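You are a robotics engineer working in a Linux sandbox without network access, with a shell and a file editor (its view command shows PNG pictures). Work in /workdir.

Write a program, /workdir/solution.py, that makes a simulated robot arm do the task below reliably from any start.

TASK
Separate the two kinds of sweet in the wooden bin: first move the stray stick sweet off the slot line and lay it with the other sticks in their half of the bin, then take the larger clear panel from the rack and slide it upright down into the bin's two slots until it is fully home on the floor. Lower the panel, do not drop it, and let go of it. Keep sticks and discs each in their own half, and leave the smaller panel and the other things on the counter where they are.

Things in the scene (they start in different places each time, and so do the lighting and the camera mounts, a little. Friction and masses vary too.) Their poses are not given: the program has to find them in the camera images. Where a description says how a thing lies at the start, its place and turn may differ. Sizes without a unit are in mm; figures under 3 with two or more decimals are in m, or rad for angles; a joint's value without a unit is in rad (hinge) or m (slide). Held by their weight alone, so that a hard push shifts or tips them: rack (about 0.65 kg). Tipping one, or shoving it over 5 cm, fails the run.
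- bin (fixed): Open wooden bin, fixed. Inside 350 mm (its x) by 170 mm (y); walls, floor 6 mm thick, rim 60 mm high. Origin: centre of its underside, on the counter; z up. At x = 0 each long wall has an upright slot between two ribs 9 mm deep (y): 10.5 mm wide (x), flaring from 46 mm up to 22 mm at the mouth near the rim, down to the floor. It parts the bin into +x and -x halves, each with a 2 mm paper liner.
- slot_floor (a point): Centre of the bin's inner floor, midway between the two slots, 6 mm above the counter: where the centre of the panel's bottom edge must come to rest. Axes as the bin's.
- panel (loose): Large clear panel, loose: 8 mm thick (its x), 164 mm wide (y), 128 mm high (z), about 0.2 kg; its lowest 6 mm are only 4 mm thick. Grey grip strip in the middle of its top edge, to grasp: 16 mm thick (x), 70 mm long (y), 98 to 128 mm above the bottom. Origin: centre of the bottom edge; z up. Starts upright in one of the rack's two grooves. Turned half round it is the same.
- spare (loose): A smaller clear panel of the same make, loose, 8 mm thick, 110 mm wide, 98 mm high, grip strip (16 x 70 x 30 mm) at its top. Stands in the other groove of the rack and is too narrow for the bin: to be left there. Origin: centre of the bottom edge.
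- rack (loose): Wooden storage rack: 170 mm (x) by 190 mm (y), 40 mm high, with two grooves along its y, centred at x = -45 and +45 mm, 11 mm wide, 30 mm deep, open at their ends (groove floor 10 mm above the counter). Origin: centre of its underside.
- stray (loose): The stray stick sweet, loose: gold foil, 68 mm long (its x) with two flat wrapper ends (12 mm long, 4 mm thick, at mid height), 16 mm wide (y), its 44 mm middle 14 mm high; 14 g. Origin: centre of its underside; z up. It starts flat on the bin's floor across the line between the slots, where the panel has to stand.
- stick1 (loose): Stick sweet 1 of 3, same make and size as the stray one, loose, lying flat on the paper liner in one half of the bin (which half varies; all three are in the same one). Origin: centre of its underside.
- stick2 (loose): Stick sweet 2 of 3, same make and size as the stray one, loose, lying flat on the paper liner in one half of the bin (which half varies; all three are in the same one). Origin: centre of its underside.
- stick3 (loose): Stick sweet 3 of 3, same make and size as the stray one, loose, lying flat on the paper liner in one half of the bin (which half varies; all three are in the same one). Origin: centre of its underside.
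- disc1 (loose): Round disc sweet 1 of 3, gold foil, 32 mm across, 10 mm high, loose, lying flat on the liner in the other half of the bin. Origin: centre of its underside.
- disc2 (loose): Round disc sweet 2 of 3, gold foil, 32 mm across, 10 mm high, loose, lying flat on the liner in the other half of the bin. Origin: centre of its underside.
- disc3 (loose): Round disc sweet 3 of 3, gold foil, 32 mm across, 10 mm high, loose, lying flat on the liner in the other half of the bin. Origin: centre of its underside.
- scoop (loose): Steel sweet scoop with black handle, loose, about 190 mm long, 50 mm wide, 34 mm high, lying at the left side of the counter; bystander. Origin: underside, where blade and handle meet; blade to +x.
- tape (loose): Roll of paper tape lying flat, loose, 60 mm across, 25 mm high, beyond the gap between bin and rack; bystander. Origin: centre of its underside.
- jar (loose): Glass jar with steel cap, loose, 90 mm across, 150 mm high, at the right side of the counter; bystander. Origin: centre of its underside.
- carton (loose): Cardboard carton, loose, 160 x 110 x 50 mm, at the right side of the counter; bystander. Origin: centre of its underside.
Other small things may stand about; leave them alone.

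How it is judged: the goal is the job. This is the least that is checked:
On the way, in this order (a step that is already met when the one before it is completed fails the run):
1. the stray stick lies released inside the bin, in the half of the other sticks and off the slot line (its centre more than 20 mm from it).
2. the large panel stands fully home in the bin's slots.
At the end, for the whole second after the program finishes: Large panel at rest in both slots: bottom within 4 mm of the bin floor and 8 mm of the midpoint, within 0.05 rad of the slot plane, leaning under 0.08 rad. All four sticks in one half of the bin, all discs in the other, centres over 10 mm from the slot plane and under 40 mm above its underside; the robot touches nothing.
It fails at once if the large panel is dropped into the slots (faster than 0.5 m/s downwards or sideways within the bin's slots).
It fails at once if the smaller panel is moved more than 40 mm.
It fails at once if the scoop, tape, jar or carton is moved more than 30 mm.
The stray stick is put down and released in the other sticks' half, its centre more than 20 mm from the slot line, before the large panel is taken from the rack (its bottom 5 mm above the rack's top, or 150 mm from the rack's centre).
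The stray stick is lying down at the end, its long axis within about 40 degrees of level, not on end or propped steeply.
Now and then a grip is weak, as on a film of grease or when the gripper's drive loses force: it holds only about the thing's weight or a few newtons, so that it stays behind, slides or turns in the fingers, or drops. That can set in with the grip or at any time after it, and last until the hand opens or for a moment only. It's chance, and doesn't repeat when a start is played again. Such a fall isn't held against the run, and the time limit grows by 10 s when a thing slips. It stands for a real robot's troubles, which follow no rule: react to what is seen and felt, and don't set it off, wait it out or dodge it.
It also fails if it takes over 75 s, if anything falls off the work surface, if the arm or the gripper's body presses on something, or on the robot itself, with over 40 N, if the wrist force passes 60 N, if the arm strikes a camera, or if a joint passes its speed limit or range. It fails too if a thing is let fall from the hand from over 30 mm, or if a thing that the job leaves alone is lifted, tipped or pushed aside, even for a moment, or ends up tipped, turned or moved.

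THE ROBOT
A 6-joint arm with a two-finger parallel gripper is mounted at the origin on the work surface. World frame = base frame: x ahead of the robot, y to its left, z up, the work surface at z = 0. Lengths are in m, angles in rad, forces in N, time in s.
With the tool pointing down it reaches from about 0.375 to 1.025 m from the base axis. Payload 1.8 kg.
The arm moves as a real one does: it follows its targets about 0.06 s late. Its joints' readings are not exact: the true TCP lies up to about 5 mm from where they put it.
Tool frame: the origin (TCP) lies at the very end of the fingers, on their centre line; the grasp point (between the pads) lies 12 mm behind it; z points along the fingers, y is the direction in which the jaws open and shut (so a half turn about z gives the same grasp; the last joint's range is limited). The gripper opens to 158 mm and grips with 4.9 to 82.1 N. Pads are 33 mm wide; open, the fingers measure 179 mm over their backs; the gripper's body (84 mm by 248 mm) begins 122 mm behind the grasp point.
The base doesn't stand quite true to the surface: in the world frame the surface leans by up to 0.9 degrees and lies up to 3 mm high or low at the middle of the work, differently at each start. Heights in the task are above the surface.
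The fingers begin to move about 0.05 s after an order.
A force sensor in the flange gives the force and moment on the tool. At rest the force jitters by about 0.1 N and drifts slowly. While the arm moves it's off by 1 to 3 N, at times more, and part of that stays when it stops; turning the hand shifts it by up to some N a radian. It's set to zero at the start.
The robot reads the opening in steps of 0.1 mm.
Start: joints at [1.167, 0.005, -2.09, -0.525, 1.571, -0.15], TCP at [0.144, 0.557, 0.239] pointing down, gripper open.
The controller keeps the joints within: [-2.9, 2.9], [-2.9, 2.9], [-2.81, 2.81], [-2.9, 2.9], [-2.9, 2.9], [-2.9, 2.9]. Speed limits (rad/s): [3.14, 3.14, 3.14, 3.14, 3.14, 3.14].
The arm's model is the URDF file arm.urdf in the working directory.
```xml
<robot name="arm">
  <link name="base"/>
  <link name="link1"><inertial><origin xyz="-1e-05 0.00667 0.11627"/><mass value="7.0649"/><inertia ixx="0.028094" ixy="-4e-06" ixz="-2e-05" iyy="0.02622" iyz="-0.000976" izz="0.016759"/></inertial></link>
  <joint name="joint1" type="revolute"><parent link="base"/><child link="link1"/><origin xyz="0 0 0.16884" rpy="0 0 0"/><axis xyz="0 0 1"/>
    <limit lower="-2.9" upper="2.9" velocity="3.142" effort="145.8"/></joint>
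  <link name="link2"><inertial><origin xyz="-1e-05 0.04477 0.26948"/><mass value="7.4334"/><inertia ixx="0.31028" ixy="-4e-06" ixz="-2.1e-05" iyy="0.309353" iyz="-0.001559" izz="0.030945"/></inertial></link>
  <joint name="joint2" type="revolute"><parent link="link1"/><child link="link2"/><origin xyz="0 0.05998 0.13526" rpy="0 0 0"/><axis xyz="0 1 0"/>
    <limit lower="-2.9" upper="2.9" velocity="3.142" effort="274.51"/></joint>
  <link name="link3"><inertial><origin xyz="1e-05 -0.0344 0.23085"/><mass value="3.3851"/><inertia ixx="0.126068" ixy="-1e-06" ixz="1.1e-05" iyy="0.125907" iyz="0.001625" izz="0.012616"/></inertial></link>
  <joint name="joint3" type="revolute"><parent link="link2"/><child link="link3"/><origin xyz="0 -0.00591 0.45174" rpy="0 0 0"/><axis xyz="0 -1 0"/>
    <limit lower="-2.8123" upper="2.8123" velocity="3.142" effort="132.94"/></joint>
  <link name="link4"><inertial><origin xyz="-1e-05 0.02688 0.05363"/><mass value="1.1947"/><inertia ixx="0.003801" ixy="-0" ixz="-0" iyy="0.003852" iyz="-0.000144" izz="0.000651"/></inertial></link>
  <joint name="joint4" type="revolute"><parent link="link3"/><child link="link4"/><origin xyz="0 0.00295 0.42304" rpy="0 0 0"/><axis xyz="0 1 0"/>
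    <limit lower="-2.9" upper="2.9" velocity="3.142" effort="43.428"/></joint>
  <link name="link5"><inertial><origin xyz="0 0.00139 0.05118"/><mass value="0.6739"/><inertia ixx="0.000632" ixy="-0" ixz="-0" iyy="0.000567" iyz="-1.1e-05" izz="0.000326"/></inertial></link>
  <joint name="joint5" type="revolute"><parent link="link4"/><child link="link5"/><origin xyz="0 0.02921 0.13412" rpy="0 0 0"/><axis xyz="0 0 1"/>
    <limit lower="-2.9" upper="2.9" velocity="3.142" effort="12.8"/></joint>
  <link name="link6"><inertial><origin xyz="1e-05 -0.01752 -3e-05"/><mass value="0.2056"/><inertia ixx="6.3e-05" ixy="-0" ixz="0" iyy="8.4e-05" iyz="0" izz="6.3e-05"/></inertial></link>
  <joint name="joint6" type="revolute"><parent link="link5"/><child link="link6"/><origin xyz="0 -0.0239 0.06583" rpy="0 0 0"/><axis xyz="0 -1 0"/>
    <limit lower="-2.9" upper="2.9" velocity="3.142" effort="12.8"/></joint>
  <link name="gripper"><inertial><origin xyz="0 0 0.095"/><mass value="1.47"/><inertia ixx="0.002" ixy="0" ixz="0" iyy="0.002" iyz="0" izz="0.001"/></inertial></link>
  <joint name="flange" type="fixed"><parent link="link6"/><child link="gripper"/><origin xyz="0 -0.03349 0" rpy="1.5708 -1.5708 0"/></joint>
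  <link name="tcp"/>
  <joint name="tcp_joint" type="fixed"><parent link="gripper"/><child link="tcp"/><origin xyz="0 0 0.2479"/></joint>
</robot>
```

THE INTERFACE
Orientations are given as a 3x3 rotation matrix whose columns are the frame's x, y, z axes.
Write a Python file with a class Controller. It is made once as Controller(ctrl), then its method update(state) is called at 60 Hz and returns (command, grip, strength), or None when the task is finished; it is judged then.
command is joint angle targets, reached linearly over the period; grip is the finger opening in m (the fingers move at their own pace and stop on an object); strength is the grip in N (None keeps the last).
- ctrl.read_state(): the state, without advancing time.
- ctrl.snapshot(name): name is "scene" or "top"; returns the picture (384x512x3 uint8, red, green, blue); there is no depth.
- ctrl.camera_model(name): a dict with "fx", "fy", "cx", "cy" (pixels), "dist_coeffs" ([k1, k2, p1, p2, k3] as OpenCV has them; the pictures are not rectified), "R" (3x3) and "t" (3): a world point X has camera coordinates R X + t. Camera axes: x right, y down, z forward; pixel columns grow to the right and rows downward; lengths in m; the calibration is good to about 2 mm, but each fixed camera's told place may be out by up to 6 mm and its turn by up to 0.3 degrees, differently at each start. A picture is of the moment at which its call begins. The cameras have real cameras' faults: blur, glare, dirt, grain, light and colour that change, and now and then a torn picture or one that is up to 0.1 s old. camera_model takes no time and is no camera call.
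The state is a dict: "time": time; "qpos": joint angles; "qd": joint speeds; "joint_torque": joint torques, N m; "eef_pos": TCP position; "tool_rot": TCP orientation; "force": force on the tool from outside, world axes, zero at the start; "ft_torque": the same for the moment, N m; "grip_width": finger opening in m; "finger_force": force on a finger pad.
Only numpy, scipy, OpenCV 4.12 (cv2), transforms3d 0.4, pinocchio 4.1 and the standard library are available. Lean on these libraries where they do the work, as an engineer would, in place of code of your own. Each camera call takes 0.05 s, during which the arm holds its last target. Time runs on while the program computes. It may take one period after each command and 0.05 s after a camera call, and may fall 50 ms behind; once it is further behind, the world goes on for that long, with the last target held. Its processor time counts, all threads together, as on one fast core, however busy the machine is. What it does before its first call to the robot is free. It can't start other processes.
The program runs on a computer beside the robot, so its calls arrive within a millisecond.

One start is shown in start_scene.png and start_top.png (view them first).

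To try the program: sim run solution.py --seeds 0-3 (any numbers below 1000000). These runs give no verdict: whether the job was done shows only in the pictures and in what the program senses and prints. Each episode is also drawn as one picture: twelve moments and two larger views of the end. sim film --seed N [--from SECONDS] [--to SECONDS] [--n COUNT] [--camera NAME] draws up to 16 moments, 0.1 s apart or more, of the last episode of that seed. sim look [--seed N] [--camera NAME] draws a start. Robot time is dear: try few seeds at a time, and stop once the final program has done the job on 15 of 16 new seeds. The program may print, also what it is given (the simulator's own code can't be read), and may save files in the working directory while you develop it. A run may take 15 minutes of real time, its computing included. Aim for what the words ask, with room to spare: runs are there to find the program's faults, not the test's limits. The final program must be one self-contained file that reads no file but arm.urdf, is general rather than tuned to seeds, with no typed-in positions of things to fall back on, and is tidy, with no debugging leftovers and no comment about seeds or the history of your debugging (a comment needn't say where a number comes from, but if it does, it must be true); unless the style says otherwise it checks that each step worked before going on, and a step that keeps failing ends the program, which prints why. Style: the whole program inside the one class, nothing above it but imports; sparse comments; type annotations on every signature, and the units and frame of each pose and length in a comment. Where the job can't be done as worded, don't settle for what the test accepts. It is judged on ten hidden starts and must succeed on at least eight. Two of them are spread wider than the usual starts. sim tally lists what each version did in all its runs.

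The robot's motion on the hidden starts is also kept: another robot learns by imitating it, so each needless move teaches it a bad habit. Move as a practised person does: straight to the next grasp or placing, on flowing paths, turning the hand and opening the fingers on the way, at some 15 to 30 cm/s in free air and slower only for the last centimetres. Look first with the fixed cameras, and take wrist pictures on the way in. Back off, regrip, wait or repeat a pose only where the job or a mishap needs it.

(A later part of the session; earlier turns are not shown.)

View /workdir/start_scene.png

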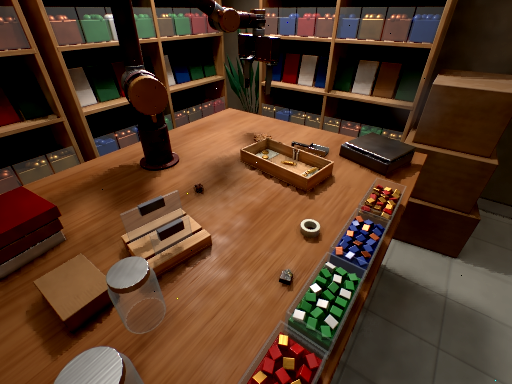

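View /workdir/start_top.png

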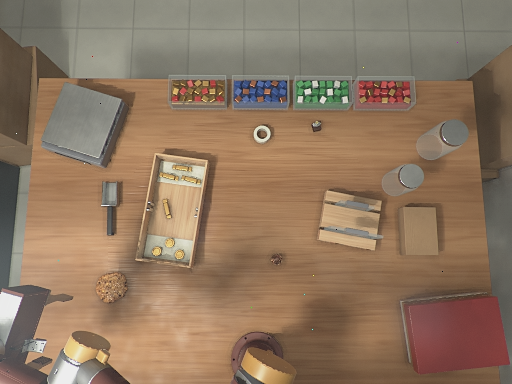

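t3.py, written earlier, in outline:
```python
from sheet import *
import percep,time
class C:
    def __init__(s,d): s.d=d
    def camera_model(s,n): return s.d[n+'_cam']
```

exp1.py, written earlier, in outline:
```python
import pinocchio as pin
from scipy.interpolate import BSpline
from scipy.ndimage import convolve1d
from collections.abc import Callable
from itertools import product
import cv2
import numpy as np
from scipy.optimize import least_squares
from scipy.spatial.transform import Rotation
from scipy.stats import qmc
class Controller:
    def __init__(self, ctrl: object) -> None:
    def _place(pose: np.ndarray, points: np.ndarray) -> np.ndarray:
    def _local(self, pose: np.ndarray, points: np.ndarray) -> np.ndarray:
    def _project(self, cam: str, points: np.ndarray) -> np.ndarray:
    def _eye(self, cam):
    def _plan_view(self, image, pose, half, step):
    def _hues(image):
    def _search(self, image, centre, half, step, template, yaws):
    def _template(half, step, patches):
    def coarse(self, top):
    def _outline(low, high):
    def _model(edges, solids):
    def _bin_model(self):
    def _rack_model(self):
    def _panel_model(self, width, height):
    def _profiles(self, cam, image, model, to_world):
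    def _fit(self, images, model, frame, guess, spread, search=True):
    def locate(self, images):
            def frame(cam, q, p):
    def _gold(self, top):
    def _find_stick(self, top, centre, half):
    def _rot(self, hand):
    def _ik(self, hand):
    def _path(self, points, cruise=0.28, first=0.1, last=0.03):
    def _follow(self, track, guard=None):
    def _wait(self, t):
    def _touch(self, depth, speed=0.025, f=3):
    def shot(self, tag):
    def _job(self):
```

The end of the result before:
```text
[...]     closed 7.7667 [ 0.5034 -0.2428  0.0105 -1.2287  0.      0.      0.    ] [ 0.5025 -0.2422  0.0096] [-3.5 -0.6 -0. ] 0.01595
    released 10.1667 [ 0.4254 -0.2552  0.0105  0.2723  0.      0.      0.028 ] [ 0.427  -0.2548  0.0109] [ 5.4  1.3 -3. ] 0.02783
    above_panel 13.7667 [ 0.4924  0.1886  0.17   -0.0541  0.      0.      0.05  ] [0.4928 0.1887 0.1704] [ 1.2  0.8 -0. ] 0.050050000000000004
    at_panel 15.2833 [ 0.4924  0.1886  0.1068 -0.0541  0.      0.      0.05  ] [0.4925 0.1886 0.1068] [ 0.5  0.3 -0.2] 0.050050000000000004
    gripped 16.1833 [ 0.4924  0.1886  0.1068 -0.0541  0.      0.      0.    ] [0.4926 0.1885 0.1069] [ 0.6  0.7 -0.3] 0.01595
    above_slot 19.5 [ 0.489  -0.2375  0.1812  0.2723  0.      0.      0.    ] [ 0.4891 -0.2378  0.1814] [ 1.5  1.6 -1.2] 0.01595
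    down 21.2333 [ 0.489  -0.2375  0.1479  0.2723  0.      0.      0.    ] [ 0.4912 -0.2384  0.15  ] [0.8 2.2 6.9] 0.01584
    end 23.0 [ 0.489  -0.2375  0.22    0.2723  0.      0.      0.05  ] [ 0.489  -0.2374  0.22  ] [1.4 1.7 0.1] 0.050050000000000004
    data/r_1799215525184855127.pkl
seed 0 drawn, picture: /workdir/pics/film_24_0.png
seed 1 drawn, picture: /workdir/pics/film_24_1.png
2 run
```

```bash
cd /workdir; mv data/r_1799215523736505318.pkl data/r0.pkl; mv data/r_1799215525184855127.pkl data/r1.pkl; cat > t6.py <<'E'
from t3 import *
import exp1
for i in (0,1):
    r=pickle.load(open(f'data/r{i}.pkl','rb'));c=exp1.Controller(C({k+'_cam':v for k,v in r['cams'].items()}))
    rows=[]
    for cam in('top','scene'):
        T=[]
        for tag in('above_stick','touch','released','above_panel','gripped','above_slot'):
            ims,st=r['pics'][tag];ce=c._project(cam,st['eef_pos']+[0,0,.02]);k=4
            M=np.array([[k,0,300-k*ce[0]],[0,k,240-k*ce[1]]]);o=cv2.warpAffine(ims[cam][...,::-1].copy(),M,(600,480),flags=cv2.INTER_CUBIC)
            p=c._project(cam,st['eef_pos'])*k+M[:,2];cv2.circle(o,tuple(p.astype(int)),3,(0,255,0),-1);T.append(o)
        rows.append([np.hstack(T[:3]),np.hstack(T[3:])])
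    cv2.imwrite(f'z{i}.png',np.vstack([rows[0][0],rows[1][0],rows[0][1],rows[1][1]]))
E
python3 t6.py
```

View /workdir/z0.png

View /workdir/z1.png

View /workdir/pics/film_24_0.png

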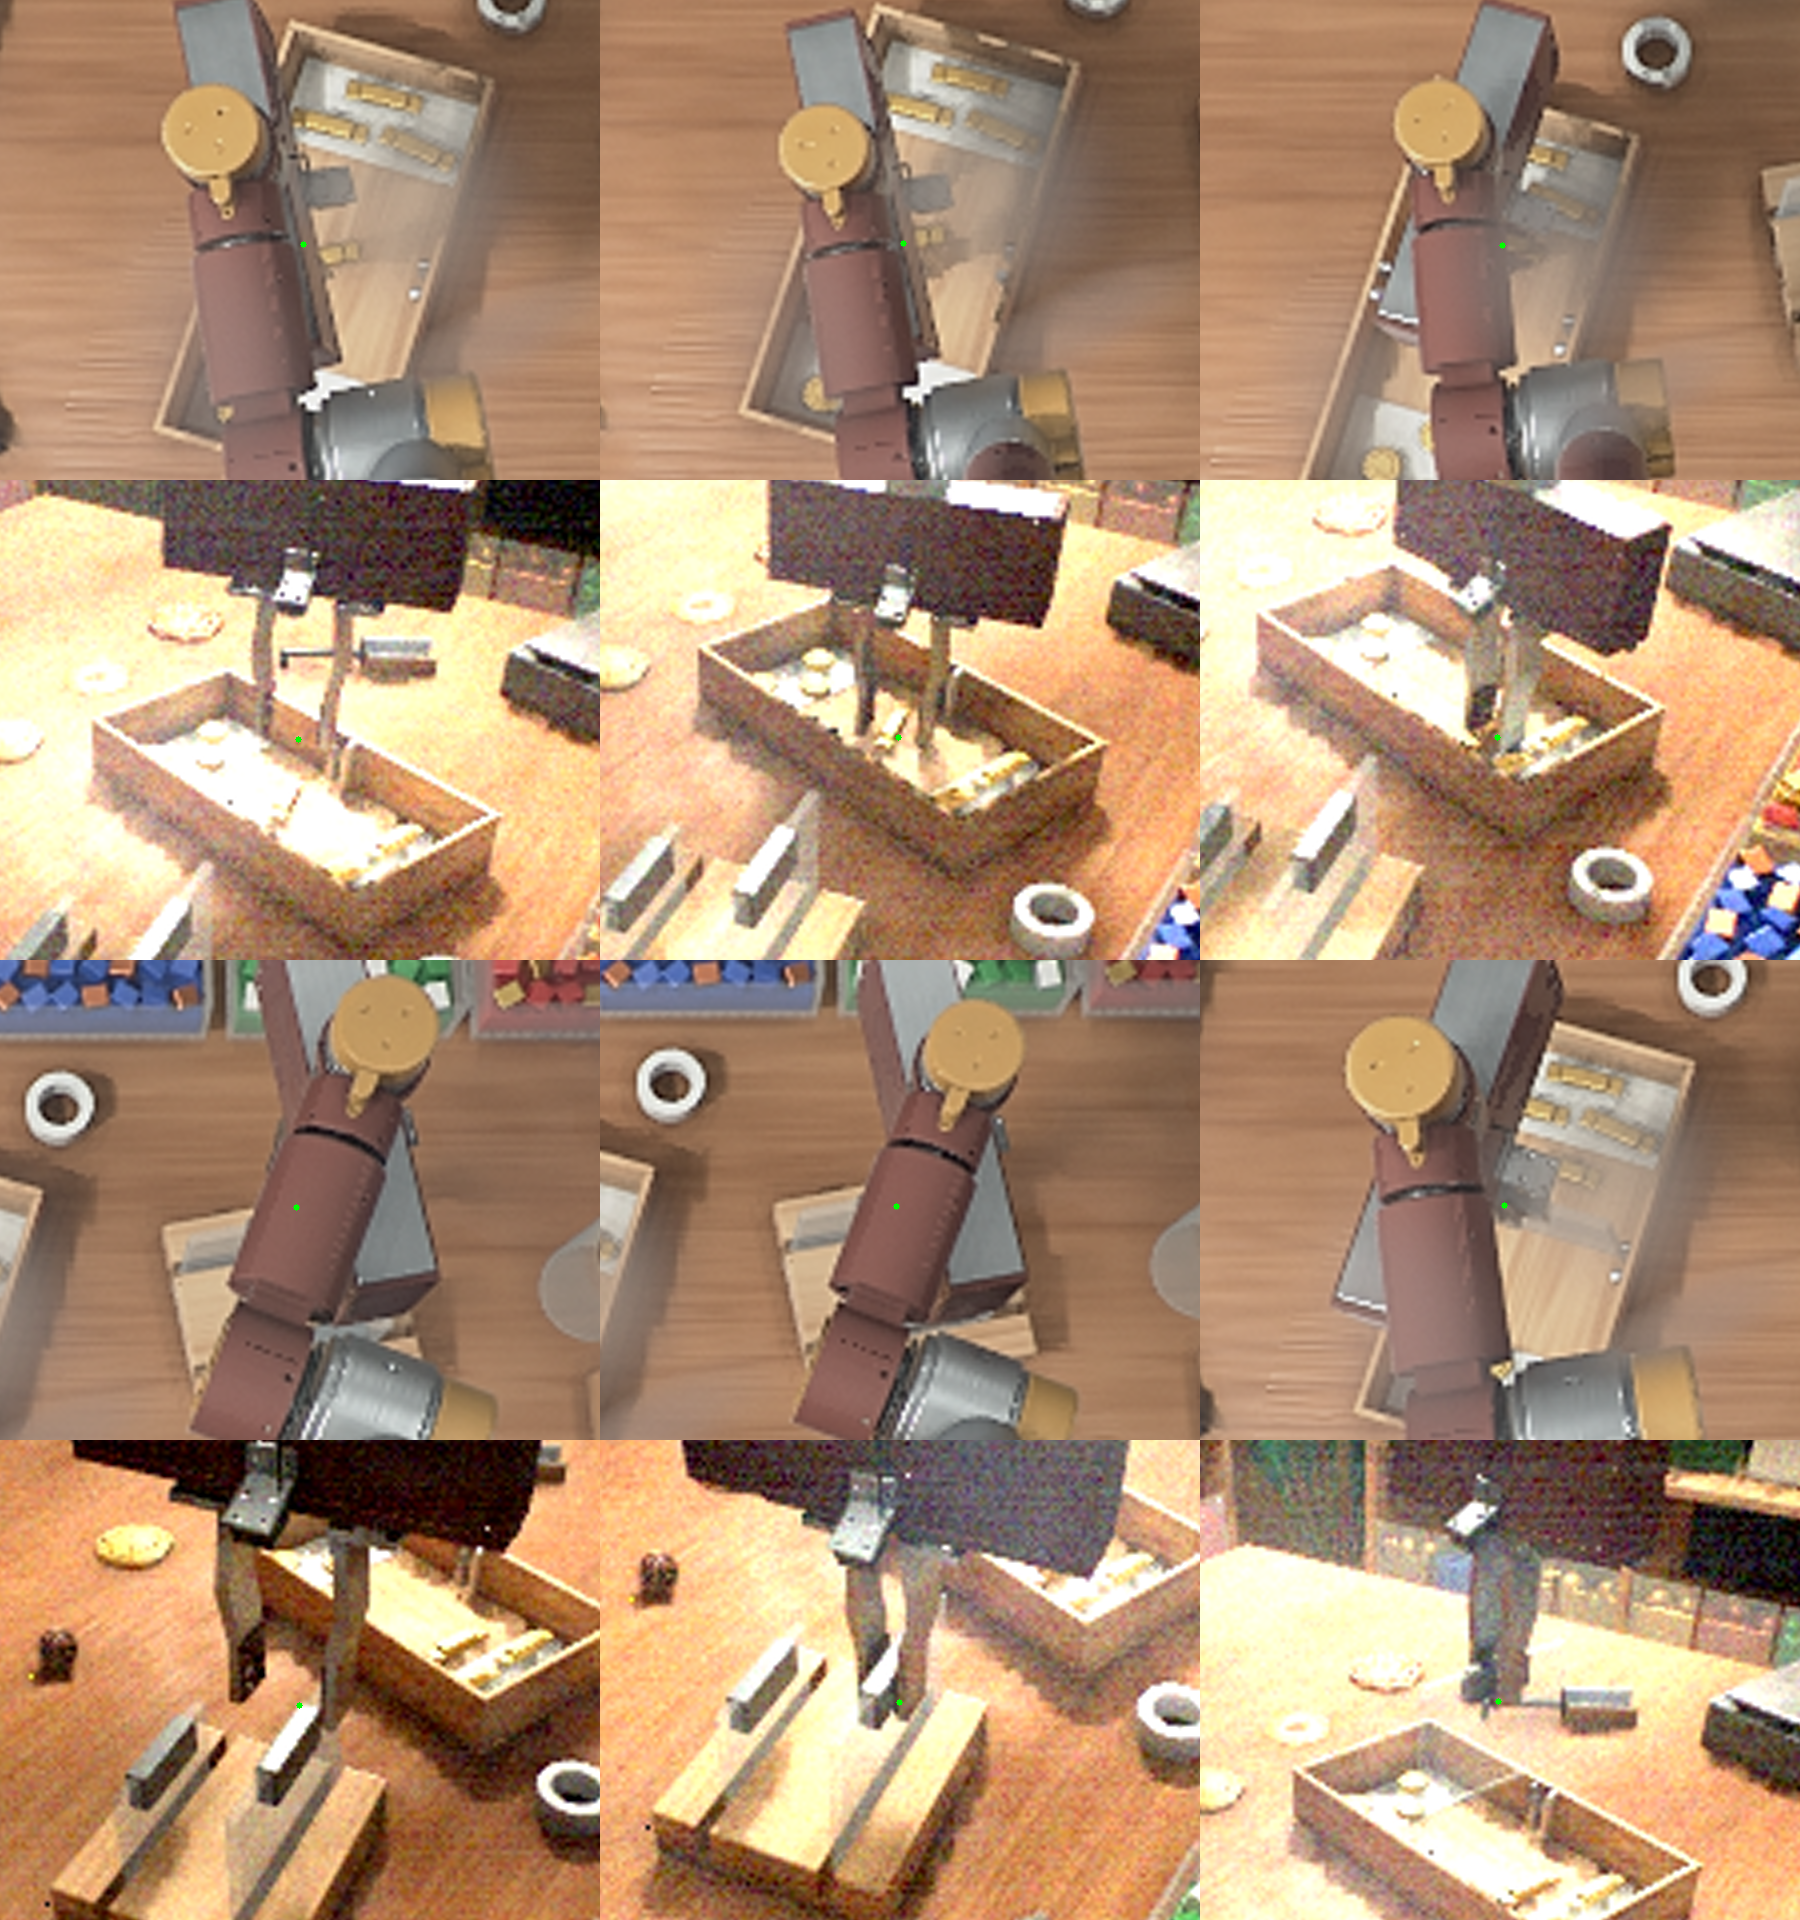

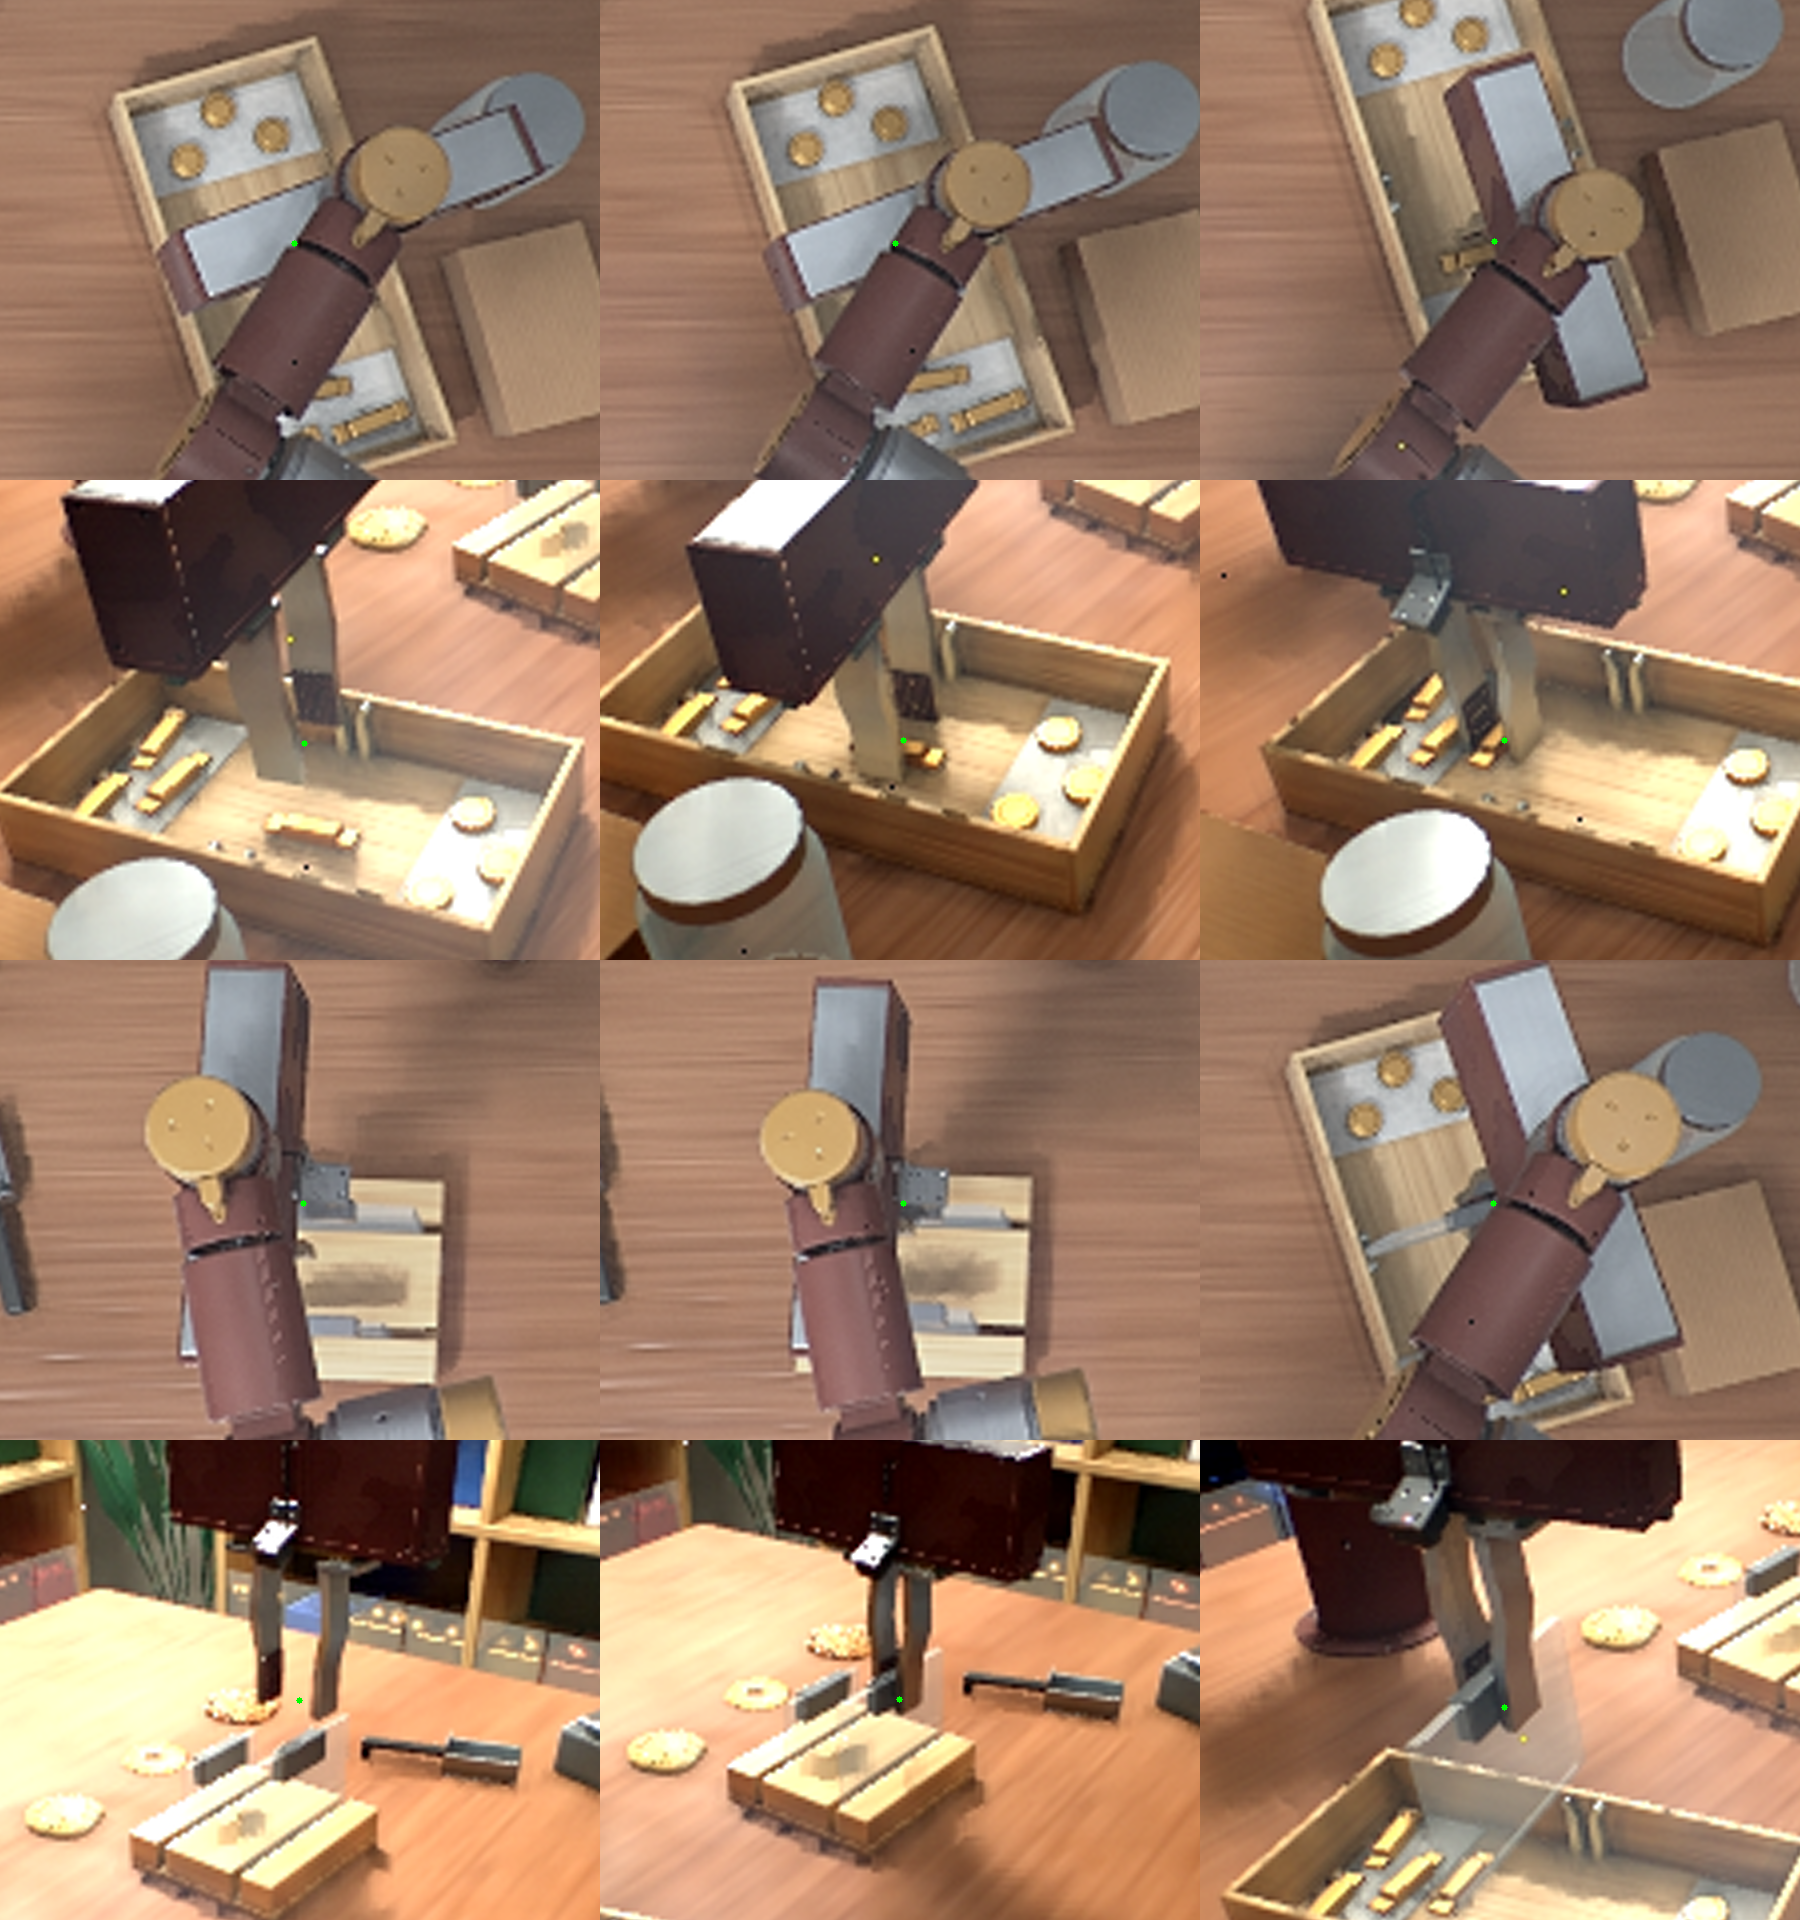

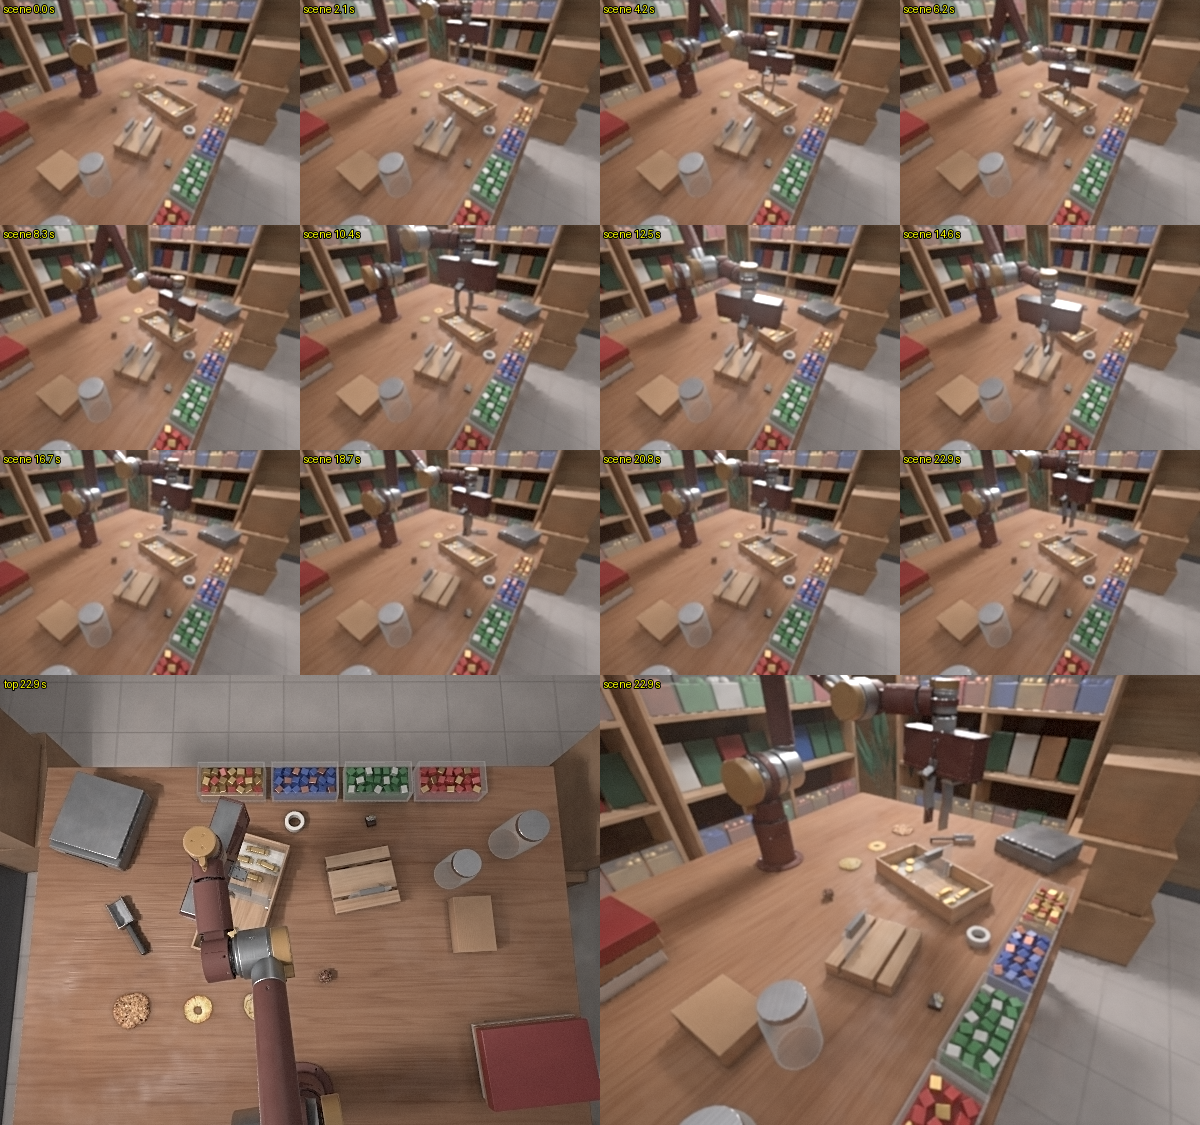

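```bash
cd /workdir; cat > lg.py <<'E'
import pickle,sys,numpy as np
np.set_printoptions(suppress=True,linewidth=200,formatter={'float':'{:7.2f}'.format})
r=pickle.load(open(sys.argv[1],'rb'));a,b,k=float(sys.argv[2]),float(sys.argv[3]),int(sys.argv[4])
for e in [e for e in r['log'] if a<=e[0]['time']<=b][::k]:
    s,h=e[:2];c,n=np.cos(h[3]),np.sin(h[3]);R=np.array([[c,n,0],[-n,c,0],[0,0,1]])
    print('%.2f'%s['time'],h[:3]*1e3,R@(s['eef_pos']-h[:3])*1e3,'F',R@s['force'],'M',R@s['ft_torque'],'%.1f %.1f'%(s['grip_width']*1e3,s['finger_force']))
E
python3 lg.py data/r0.pkl 5.45 6.6 3; echo; python3 lg.py data/r0.pkl 13.5 19.7 6;echo; python3 lg.py data/r1.pkl 19.5 21.3 3
```

```text
5.46 [ 556.64  189.15   14.95] [  -0.08    0.08    1.63] F [  -3.34   -0.09    0.11] M [  -0.04    0.12    0.01] 50.1 0.0
5.51 [ 556.64  189.15   13.70] [   0.03    0.01    1.68] F [  -3.00    0.05    0.24] M [  -0.05    0.11   -0.00] 50.1 0.0
5.56 [ 556.64  189.15   12.45] [   0.08    0.11    1.70] F [  -2.69    0.36    0.38] M [  -0.02    0.11    0.00] 50.1 0.0
5.61 [ 556.64  189.15   11.62] [   0.17    0.10    1.46] F [ -17.06    0.57   23.49] M [   0.19    3.71    0.12] 49.9 12.6
5.66 [ 556.64  189.15   11.62] [   0.21    0.10    1.34] F [ -22.88    0.09   30.02] M [   0.13    5.02    0.09] 49.8 15.6
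5.71 [ 556.64  189.15   11.62] [   0.23    0.10    1.35] F [ -19.50   -0.22   24.17] M [   0.05    4.12    0.08] 49.8 12.1
5.76 [ 556.64  189.15   11.62] [   0.23    0.10    1.34] F [ -18.79   -0.03   23.26] M [   0.15    3.91    0.09] 49.8 11.7
5.81 [ 556.64  189.15   14.62] [   0.24    0.09   -1.64] F [ -18.19    0.46   22.72] M [   0.02    3.80    0.07] 49.8 11.5
5.96 [ 556.64  189.15   14.62] [   0.21    0.10   -1.61] F [ -14.78    0.37   16.79] M [   0.04    2.89    0.08] 49.8 8.7
6.01 [ 556.64  189.15   14.62] [   1.11   -0.03   -1.22] F [  -1.65    0.95    0.15] M [  -0.01   -0.02    0.00] 43.5 0.0
6.06 [ 556.64  189.15   14.62] [   0.66   -0.21   -1.20] F [  -3.34   -0.03    0.60] M [  -0.10    0.18   -0.00] 31.5 0.0
6.11 [ 556.64  189.15   14.62] [   0.55    0.39   -1.54] F [  -1.72    1.27    1.39] M [   0.06   -0.11    0.02] 17.5 0.2
6.16 [ 556.64  189.15   14.62] [   0.16    0.06   -1.56] F [  -2.44   -0.13    0.68] M [   0.00   -0.31   -0.01] 15.9 15.0
6.21 [ 556.64  189.15   14.62] [   0.21    0.07   -1.55] F [  -2.79    0.49    2.47] M [   0.00    0.13    0.00] 15.9 16.4
6.26 [ 556.64  189.15   14.62] [  -0.05    0.10   -1.52] F [  -1.56    0.52    0.80] M [  -0.04   -0.27   -0.01] 15.9 15.0
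6.31 [ 556.64  189.15   14.62] [  -0.42    0.07   -1.53] F [  -2.64    0.58    1.00] M [   0.00    0.02    0.00] 15.9 15.7
6.36 [ 556.64  189.15   14.62] [  -0.83    0.16   -1.49] F [  -2.73    0.52    0.55] M [  -0.01    0.10   -0.00] 15.9 3.8
6.41 [ 556.64  189.15   14.62] [  -1.01    0.21   -1.45] F [  -2.41    0.77   -0.11] M [  -0.01    0.08    0.01] 15.9 2.5
6.46 [ 556.64  189.15   14.62] [  -1.21    0.06   -1.41] F [  -2.80    0.25   -0.64] M [  -0.04    0.11   -0.00] 15.9 2.5
6.51 [ 556.64  189.15   14.62] [  -1.16    0.12   -1.24] F [  -3.16    0.40   -0.46] M [  -0.02    0.11   -0.00] 15.9 2.5
6.56 [ 556.64  189.15   14.62] [  -0.99    0.19   -0.96] F [  -2.95    0.25   -0.61] M [  -0.01    0.10    0.00] 15.9 2.5

13.54 [ 654.40 -162.44  107.88] [   0.01   -0.04   -0.07] F [  -3.21    0.33   -0.01] M [  -0.03    0.12    0.00] 50.1 0.0
13.64 [ 654.40 -162.44  107.88] [   0.13   -0.14    0.08] F [  -2.76   -0.06   -0.21] M [  -0.05    0.12    0.00] 39.8 0.0
13.74 [ 654.40 -162.44  107.88] [   0.01   -0.03   -0.09] F [  -2.17    0.02   -0.72] M [  -0.08    0.02   -0.08] 15.8 50.1
13.84 [ 654.40 -162.44  107.88] [   0.00    0.05   -0.13] F [  -2.47    0.29   -1.00] M [  -0.05    0.03    0.01] 15.8 50.0
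13.94 [ 654.40 -162.44  107.88] [   0.02    0.04   -0.12] F [  -2.62    0.45   -0.74] M [  -0.06    0.04   -0.00] 15.8 50.0
14.04 [ 654.40 -162.44  107.88] [   0.02    0.05   -0.12] F [  -2.54    0.75   -0.61] M [  -0.04    0.04   -0.00] 15.8 50.0
14.14 [ 654.40 -162.44  107.88] [   0.01    0.03   -0.11] F [  -2.45    0.46   -1.01] M [  -0.02    0.05    0.00] 15.8 50.0
14.24 [ 654.40 -162.44  107.88] [   0.02    0.04   -0.12] F [  -2.34    0.59   -0.37] M [  -0.03    0.05    0.01] 15.8 50.0
14.44 [ 654.40 -162.44  107.88] [   0.01    0.04   -0.13] F [  -2.43    0.54   -0.57] M [  -0.04    0.05    0.00] 15.8 50.0
14.54 [ 654.40 -162.44  108.94] [   0.01    0.05   -1.20] F [  -2.59    0.37   -0.60] M [  -0.04    0.05    0.01] 15.8 50.0
14.64 [ 654.40 -162.44  117.28] [  -0.23    0.13   -9.50] F [  -1.18   -0.60   -1.83] M [  -0.22   -0.21    0.02] 15.8 50.0
14.74 [ 654.40 -162.44  135.90] [  -4.71    3.33  -23.08] F [  -2.35    0.05   -6.68] M [  -0.10   -0.29    0.00] 15.8 50.0
14.84 [ 654.40 -162.44  161.74] [  -5.22    2.87  -28.01] F [  -3.72    0.31   -4.84] M [  -0.13    0.15    0.00] 15.8 50.0
14.94 [ 654.27 -162.02  189.55] [  -3.18    1.78  -26.57] F [  -3.24   -0.03   -2.53] M [  -0.02    0.03    0.00] 15.8 50.0
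15.04 [ 652.03 -154.32  213.59] [  -2.01   -6.92  -21.56] F [  -3.04   -0.41   -1.98] M [  -0.13    0.00    0.01] 15.8 50.0
15.14 [ 645.92 -133.43  227.05] [  -0.76  -23.53  -11.02] F [  -3.77   -4.09   -0.18] M [  -0.67    0.13    0.01] 15.8 50.0
15.24 [ 638.44 -107.82  233.16] [   3.69  -25.83   -3.02] F [  -0.18    0.66   -0.78] M [  -0.02   -0.10    0.01] 15.8 50.0
15.34 [ 630.79  -81.63  236.50] [   4.05  -25.86   -1.94] F [  -2.66   -0.83   -2.87] M [  -0.11    0.06    0.00] 15.8 50.0
15.44 [ 623.09  -55.31  238.44] [   4.20  -24.84   -2.43] F [  -1.77   -0.03   -2.06] M [  -0.01    0.08    0.00] 15.8 50.0
15.54 [ 615.39  -28.94  239.49] [   5.68  -24.84   -1.35] F [  -1.88   -1.02   -1.98] M [  -0.08    0.04    0.00] 15.8 50.0
15.64 [ 607.68   -2.55  239.90] [   6.77  -24.39   -0.87] F [  -0.17   -0.92   -2.44] M [  -0.04    0.03   -0.00] 15.8 50.0
15.74 [ 599.97   23.84  239.72] [   7.59  -24.03   -0.54] F [  -0.03   -0.29   -1.65] M [  -0.05    0.04   -0.00] 15.8 50.0
15.84 [ 592.26   50.22  238.75] [   8.14  -23.61   -0.15] F [  -0.51    0.33   -2.29] M [  -0.05    0.01   -0.00] 15.8 50.0
15.94 [ 584.57   76.53  236.68] [   8.10  -23.27    0.12] F [  -0.41    0.00   -2.18] M [  -0.04   -0.02    0.01] 15.8 50.0
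16.04 [ 576.93  102.67  233.03] [   8.43  -22.88    0.86] F [   0.18   -1.20   -1.95] M [  -0.05   -0.00   -0.00] 15.8 50.0
16.14 [ 569.49  128.14  226.97] [   9.63  -21.88    3.32] F [   0.63    0.01   -2.03] M [  -0.03   -0.04    0.01] 15.8 50.0
16.24 [ 563.23  149.58  218.42] [   8.42  -18.34    7.07] F [  -0.60   -0.69   -2.32] M [  -0.04    0.14   -0.00] 15.8 50.0
16.34 [ 559.34  162.86  209.52] [   6.13  -11.56    9.27] F [   0.20    0.81   -1.46] M [   0.16    0.05   -0.00] 15.8 50.0
16.44 [ 557.42  169.44  202.07] [   2.76   -7.95    6.83] F [  -1.15   -0.19   -2.97] M [   0.09    0.10   -0.00] 15.8 50.0
16.54 [ 556.57  172.35  196.67] [   2.01   -5.28    4.99] F [  -0.18    0.24   -2.46] M [   0.03   -0.01   -0.00] 15.8 50.0
16.64 [ 556.21  173.59  192.98] [   1.57   -3.35    3.38] F [  -0.22    0.37   -2.17] M [  -0.01   -0.01   -0.00] 15.8 50.0
16.74 [ 556.03  174.20  189.97] [   1.13   -2.15    2.61] F [   0.11   -0.08   -2.22] M [  -0.02   -0.02   -0.00] 15.8 50.0
16.84 [ 555.94  174.51  187.07] [   0.94   -1.16    2.60] F [   0.75    0.18   -2.09] M [  -0.03   -0.03    0.00] 15.8 50.0
16.94 [ 555.92  174.60  185.26] [   0.43   -0.66    1.28] F [   0.10   -0.50   -2.49] M [  -0.03   -0.03    0.00] 15.8 50.0
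17.04 [ 555.91  174.61  184.98] [  -0.18   -0.58   -0.42] F [  -0.15   -0.69   -1.99] M [  -0.04   -0.01    0.00] 15.8 50.0
17.14 [ 555.91  174.61  184.98] [   0.17   -0.21   -0.01] F [   0.29    0.31   -1.52] M [  -0.03   -0.04    0.00] 15.8 50.0
17.24 [ 555.91  174.61  184.98] [   0.04   -0.21   -0.18] F [   0.26   -0.18   -2.11] M [  -0.05   -0.00    0.00] 15.8 50.0
17.34 [ 555.91  174.61  184.98] [   0.07    0.06   -0.01] F [   0.38   -0.19   -2.05] M [  -0.03   -0.03   -0.00] 15.8 50.0
17.54 [ 555.91  174.61  183.31] [   0.04    0.10    1.64] F [   0.04   -0.60   -2.06] M [  -0.07    0.03    0.00] 15.8 50.0
17.64 [ 555.91  174.61  180.81] [   0.89    0.58    3.13] F [   0.72    0.21   -1.89] M [   0.00   -0.07   -0.00] 15.8 50.0
17.74 [ 555.91  174.61  178.31] [  -0.22    0.01    1.71] F [  -0.68   -0.23   -2.27] M [  -0.03    0.02    0.00] 15.8 50.0
17.84 [ 555.91  174.61  175.81] [  -0.17   -0.07    1.56] F [  -0.02    0.36   -1.99] M [  -0.04   -0.02   -0.00] 15.8 50.0
17.94 [ 555.91  174.61  173.31] [   0.05    0.16    1.82] F [   0.17    0.17   -1.70] M [  -0.02   -0.02   -0.01] 15.8 50.0
18.04 [ 555.91  174.61  170.81] [   0.01    0.04    1.72] F [   0.41    0.02   -1.79] M [  -0.04   -0.03   -0.01] 15.8 50.0
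18.14 [ 555.91  174.61  168.31] [  -0.03    0.07    1.70] F [   0.05   -0.26   -1.57] M [  -0.02   -0.03   -0.00] 15.8 50.0
18.24 [ 555.91  174.61  165.81] [   0.02    0.09    1.74] F [  -0.10   -0.66   -2.54] M [  -0.04   -0.01    0.00] 15.8 50.0
18.34 [ 555.91  174.61  163.31] [  -0.04    0.18    1.74] F [   0.37   -0.62   -2.07] M [  -0.05   -0.03    0.00] 15.8 50.0
18.44 [ 555.91  174.61  160.81] [  -0.04    0.18    1.72] F [   0.14   -0.05   -1.89] M [  -0.05   -0.02    0.00] 15.8 50.0
18.54 [ 555.91  174.61  158.31] [  -0.02    0.19    1.75] F [   0.15   -0.05   -1.51] M [  -0.03   -0.01    0.00] 15.8 50.0
18.64 [ 555.91  174.61  155.81] [  -0.04    0.20    1.74] F [  -0.40   -0.13   -1.78] M [  -0.03   -0.02    0.00] 15.8 50.0
18.74 [ 555.91  174.61  153.31] [  -0.04    0.17    1.72] F [  -0.04   -0.31   -1.80] M [  -0.04   -0.01    0.00] 15.8 50.0
18.84 [ 555.91  174.61  150.81] [  -0.04    0.20    1.76] F [  -0.31    0.03   -2.50] M [  -0.03   -0.02    0.00] 15.8 50.0
18.94 [ 555.91  174.61  148.31] [  -0.04    0.18    1.73] F [   0.71   -0.35   -1.81] M [  -0.04   -0.02   -0.01] 15.8 50.0
19.04 [ 555.91  174.61  145.81] [  -0.04    0.18    1.73] F [   0.21   -0.44   -2.17] M [  -0.04   -0.04   -0.00] 15.8 50.0
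19.14 [ 555.91  174.61  143.31] [  -0.05    0.19    1.73] F [  -0.04   -0.35   -2.12] M [  -0.03   -0.03   -0.00] 15.8 50.0
19.24 [ 555.91  174.61  140.81] [  -0.09    0.25    1.73] F [  -0.85   -0.03   -1.37] M [  -0.04    0.16    0.03] 15.8 50.0
19.34 [ 555.91  174.61  138.31] [  -0.07    0.39    1.96] F [  -2.94   -2.43    3.44] M [  -0.33    0.97    0.20] 15.8 50.0
19.44 [ 555.91  174.61  137.90] [   0.88    0.89    2.08] F [  -9.00   -6.04   15.93] M [  -1.45    3.17    0.33] 15.8 50.1
19.54 [ 555.91  174.61  137.90] [   0.85    0.97    2.05] F [  -8.46   -6.03   15.10] M [  -1.37    3.05    0.32] 15.8 50.1
19.64 [ 555.91  174.61  137.90] [   0.88    0.97    2.05] F [  -8.68   -5.30   15.24] M [  -1.33    3.08    0.34] 15.8 50.1

19.50 [ 488.99 -237.50  180.77] [   0.03   -0.31    0.60] F [   1.88    1.10   -1.16] M [  -0.04   -0.01   -0.03] 15.9 49.6
19.65 [ 488.99 -237.50  179.52] [   0.01   -0.27    1.78] F [   1.93    1.13   -1.80] M [   0.01    0.03   -0.02] 15.9 49.6
19.70 [ 488.99 -237.50  178.27] [   0.46   -0.74    2.93] F [   1.64    0.65   -0.51] M [  -0.04   -0.02   -0.02] 15.9 49.6
19.75 [ 488.99 -237.50  177.02] [   0.54   -0.88    2.99] F [   1.89    0.41   -1.01] M [  -0.07   -0.05   -0.02] 15.9 49.6
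19.80 [ 488.99 -237.50  175.77] [   0.04   -0.44    2.27] F [   2.06    0.22   -1.44] M [  -0.05    0.02   -0.02] 15.9 49.6
19.85 [ 488.99 -237.50  174.52] [  -0.19    0.10    1.64] F [   1.76    1.07   -1.97] M [  -0.01    0.01   -0.02] 15.9 49.6
19.90 [ 488.99 -237.50  173.27] [  -0.18    0.25    1.46] F [   1.82    1.37   -2.14] M [  -0.01   -0.00   -0.03] 15.9 49.6
19.95 [ 488.99 -237.50  172.02] [  -0.12    0.03    1.61] F [   1.85    1.14   -1.42] M [  -0.04    0.01   -0.03] 15.9 49.6
20.00 [ 488.99 -237.50  170.77] [   0.03   -0.09    1.76] F [   1.97    1.37   -1.52] M [  -0.04   -0.00   -0.02] 15.9 49.6
20.05 [ 488.99 -237.50  169.52] [   0.08   -0.09    1.80] F [   1.55    1.35   -1.49] M [  -0.03   -0.01   -0.02] 15.9 49.6
20.10 [ 488.99 -237.50  168.27] [   0.02   -0.11    1.75] F [   1.74    1.30   -2.15] M [  -0.04   -0.00   -0.02] 15.9 49.6
20.15 [ 488.99 -237.50  167.02] [   0.00   -0.05    1.70] F [   1.52    1.20   -1.63] M [  -0.03   -0.00   -0.02] 15.9 49.6
20.20 [ 488.99 -237.50  165.77] [   0.01   -0.03    1.69] F [   1.93    1.67   -0.88] M [  -0.02   -0.00   -0.02] 15.9 49.6
20.25 [ 488.99 -237.50  164.52] [  -0.00   -0.08    1.71] F [   2.08    0.99   -1.52] M [  -0.04    0.00   -0.02] 15.9 49.6
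20.30 [ 488.99 -237.50  163.27] [   0.02   -0.08    1.74] F [   1.67    1.19   -2.08] M [  -0.03   -0.00   -0.02] 15.9 49.6
20.35 [ 488.99 -237.50  162.02] [   0.04   -0.07    1.75] F [   2.11    1.02   -1.67] M [  -0.03   -0.00   -0.03] 15.9 49.6
20.40 [ 488.99 -237.50  160.77] [   0.01   -0.07    1.73] F [   1.58    0.95   -1.74] M [  -0.03   -0.01   -0.02] 15.9 49.6
20.45 [ 488.99 -237.50  159.52] [   0.01   -0.07    1.73] F [   2.45    1.20   -2.05] M [  -0.03   -0.01   -0.02] 15.9 49.6
20.50 [ 488.99 -237.50  158.27] [   0.02   -0.07    1.73] F [   2.06    1.19   -1.58] M [  -0.03   -0.00   -0.03] 15.9 49.6
20.55 [ 488.99 -237.50  157.02] [   0.02   -0.07    1.73] F [   1.99    0.85   -1.44] M [  -0.03   -0.01   -0.03] 15.9 49.6
20.60 [ 488.99 -237.50  155.77] [   0.00   -0.09    1.73] F [   1.55    1.22   -1.45] M [  -0.02   -0.01   -0.02] 15.9 49.6
20.65 [ 488.99 -237.50  154.52] [   0.04   -0.06    1.74] F [   1.85    0.85   -1.55] M [  -0.03   -0.01   -0.02] 15.9 49.6
20.70 [ 488.99 -237.50  153.27] [   0.02   -0.09    1.75] F [   2.07    1.02   -0.84] M [  -0.02   -0.00   -0.02] 15.9 49.6
20.75 [ 488.99 -237.50  152.02] [   0.01   -0.07    1.73] F [   1.61    0.83   -1.48] M [  -0.02   -0.00   -0.02] 15.9 49.6
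20.80 [ 488.99 -237.50  150.77] [   0.02   -0.06    1.73] F [   1.75    0.67   -1.46] M [  -0.03    0.00   -0.02] 15.9 49.6
20.85 [ 488.99 -237.50  149.52] [   0.02   -0.08    1.74] F [   1.58    0.92   -1.61] M [  -0.03   -0.01   -0.02] 15.9 49.6
20.90 [ 488.99 -237.50  148.27] [   0.33   -0.53    2.33] F [  -0.00    0.93    3.08] M [   0.64    0.49    0.07] 15.9 49.5
20.95 [ 488.99 -237.50  147.86] [   1.17   -1.06    2.47] F [   0.86    1.37    5.43] M [   0.62    0.33    0.04] 15.8 49.6
21.00 [ 488.99 -237.50  147.86] [   1.70   -1.49    2.09] F [   1.36    1.55    8.02] M [   0.84    0.30    0.04] 15.8 49.8
21.05 [ 488.99 -237.50  147.86] [   1.80   -1.57    2.06] F [   1.02    1.27    7.11] M [   0.77    0.27    0.03] 15.8 49.8
21.10 [ 488.99 -237.50  147.86] [   1.89   -1.48    2.16] F [   1.07    1.53    7.01] M [   0.74    0.30    0.04] 15.8 49.8
21.15 [ 488.99 -237.50  147.86] [   1.80   -1.57    2.07] F [   1.05    1.17    6.65] M [   0.77    0.27    0.03] 15.8 49.8
21.20 [ 488.99 -237.50  147.86] [   1.84   -1.52    2.10] F [   1.34    1.64    7.00] M [   0.74    0.28    0.03] 15.8 49.8
```

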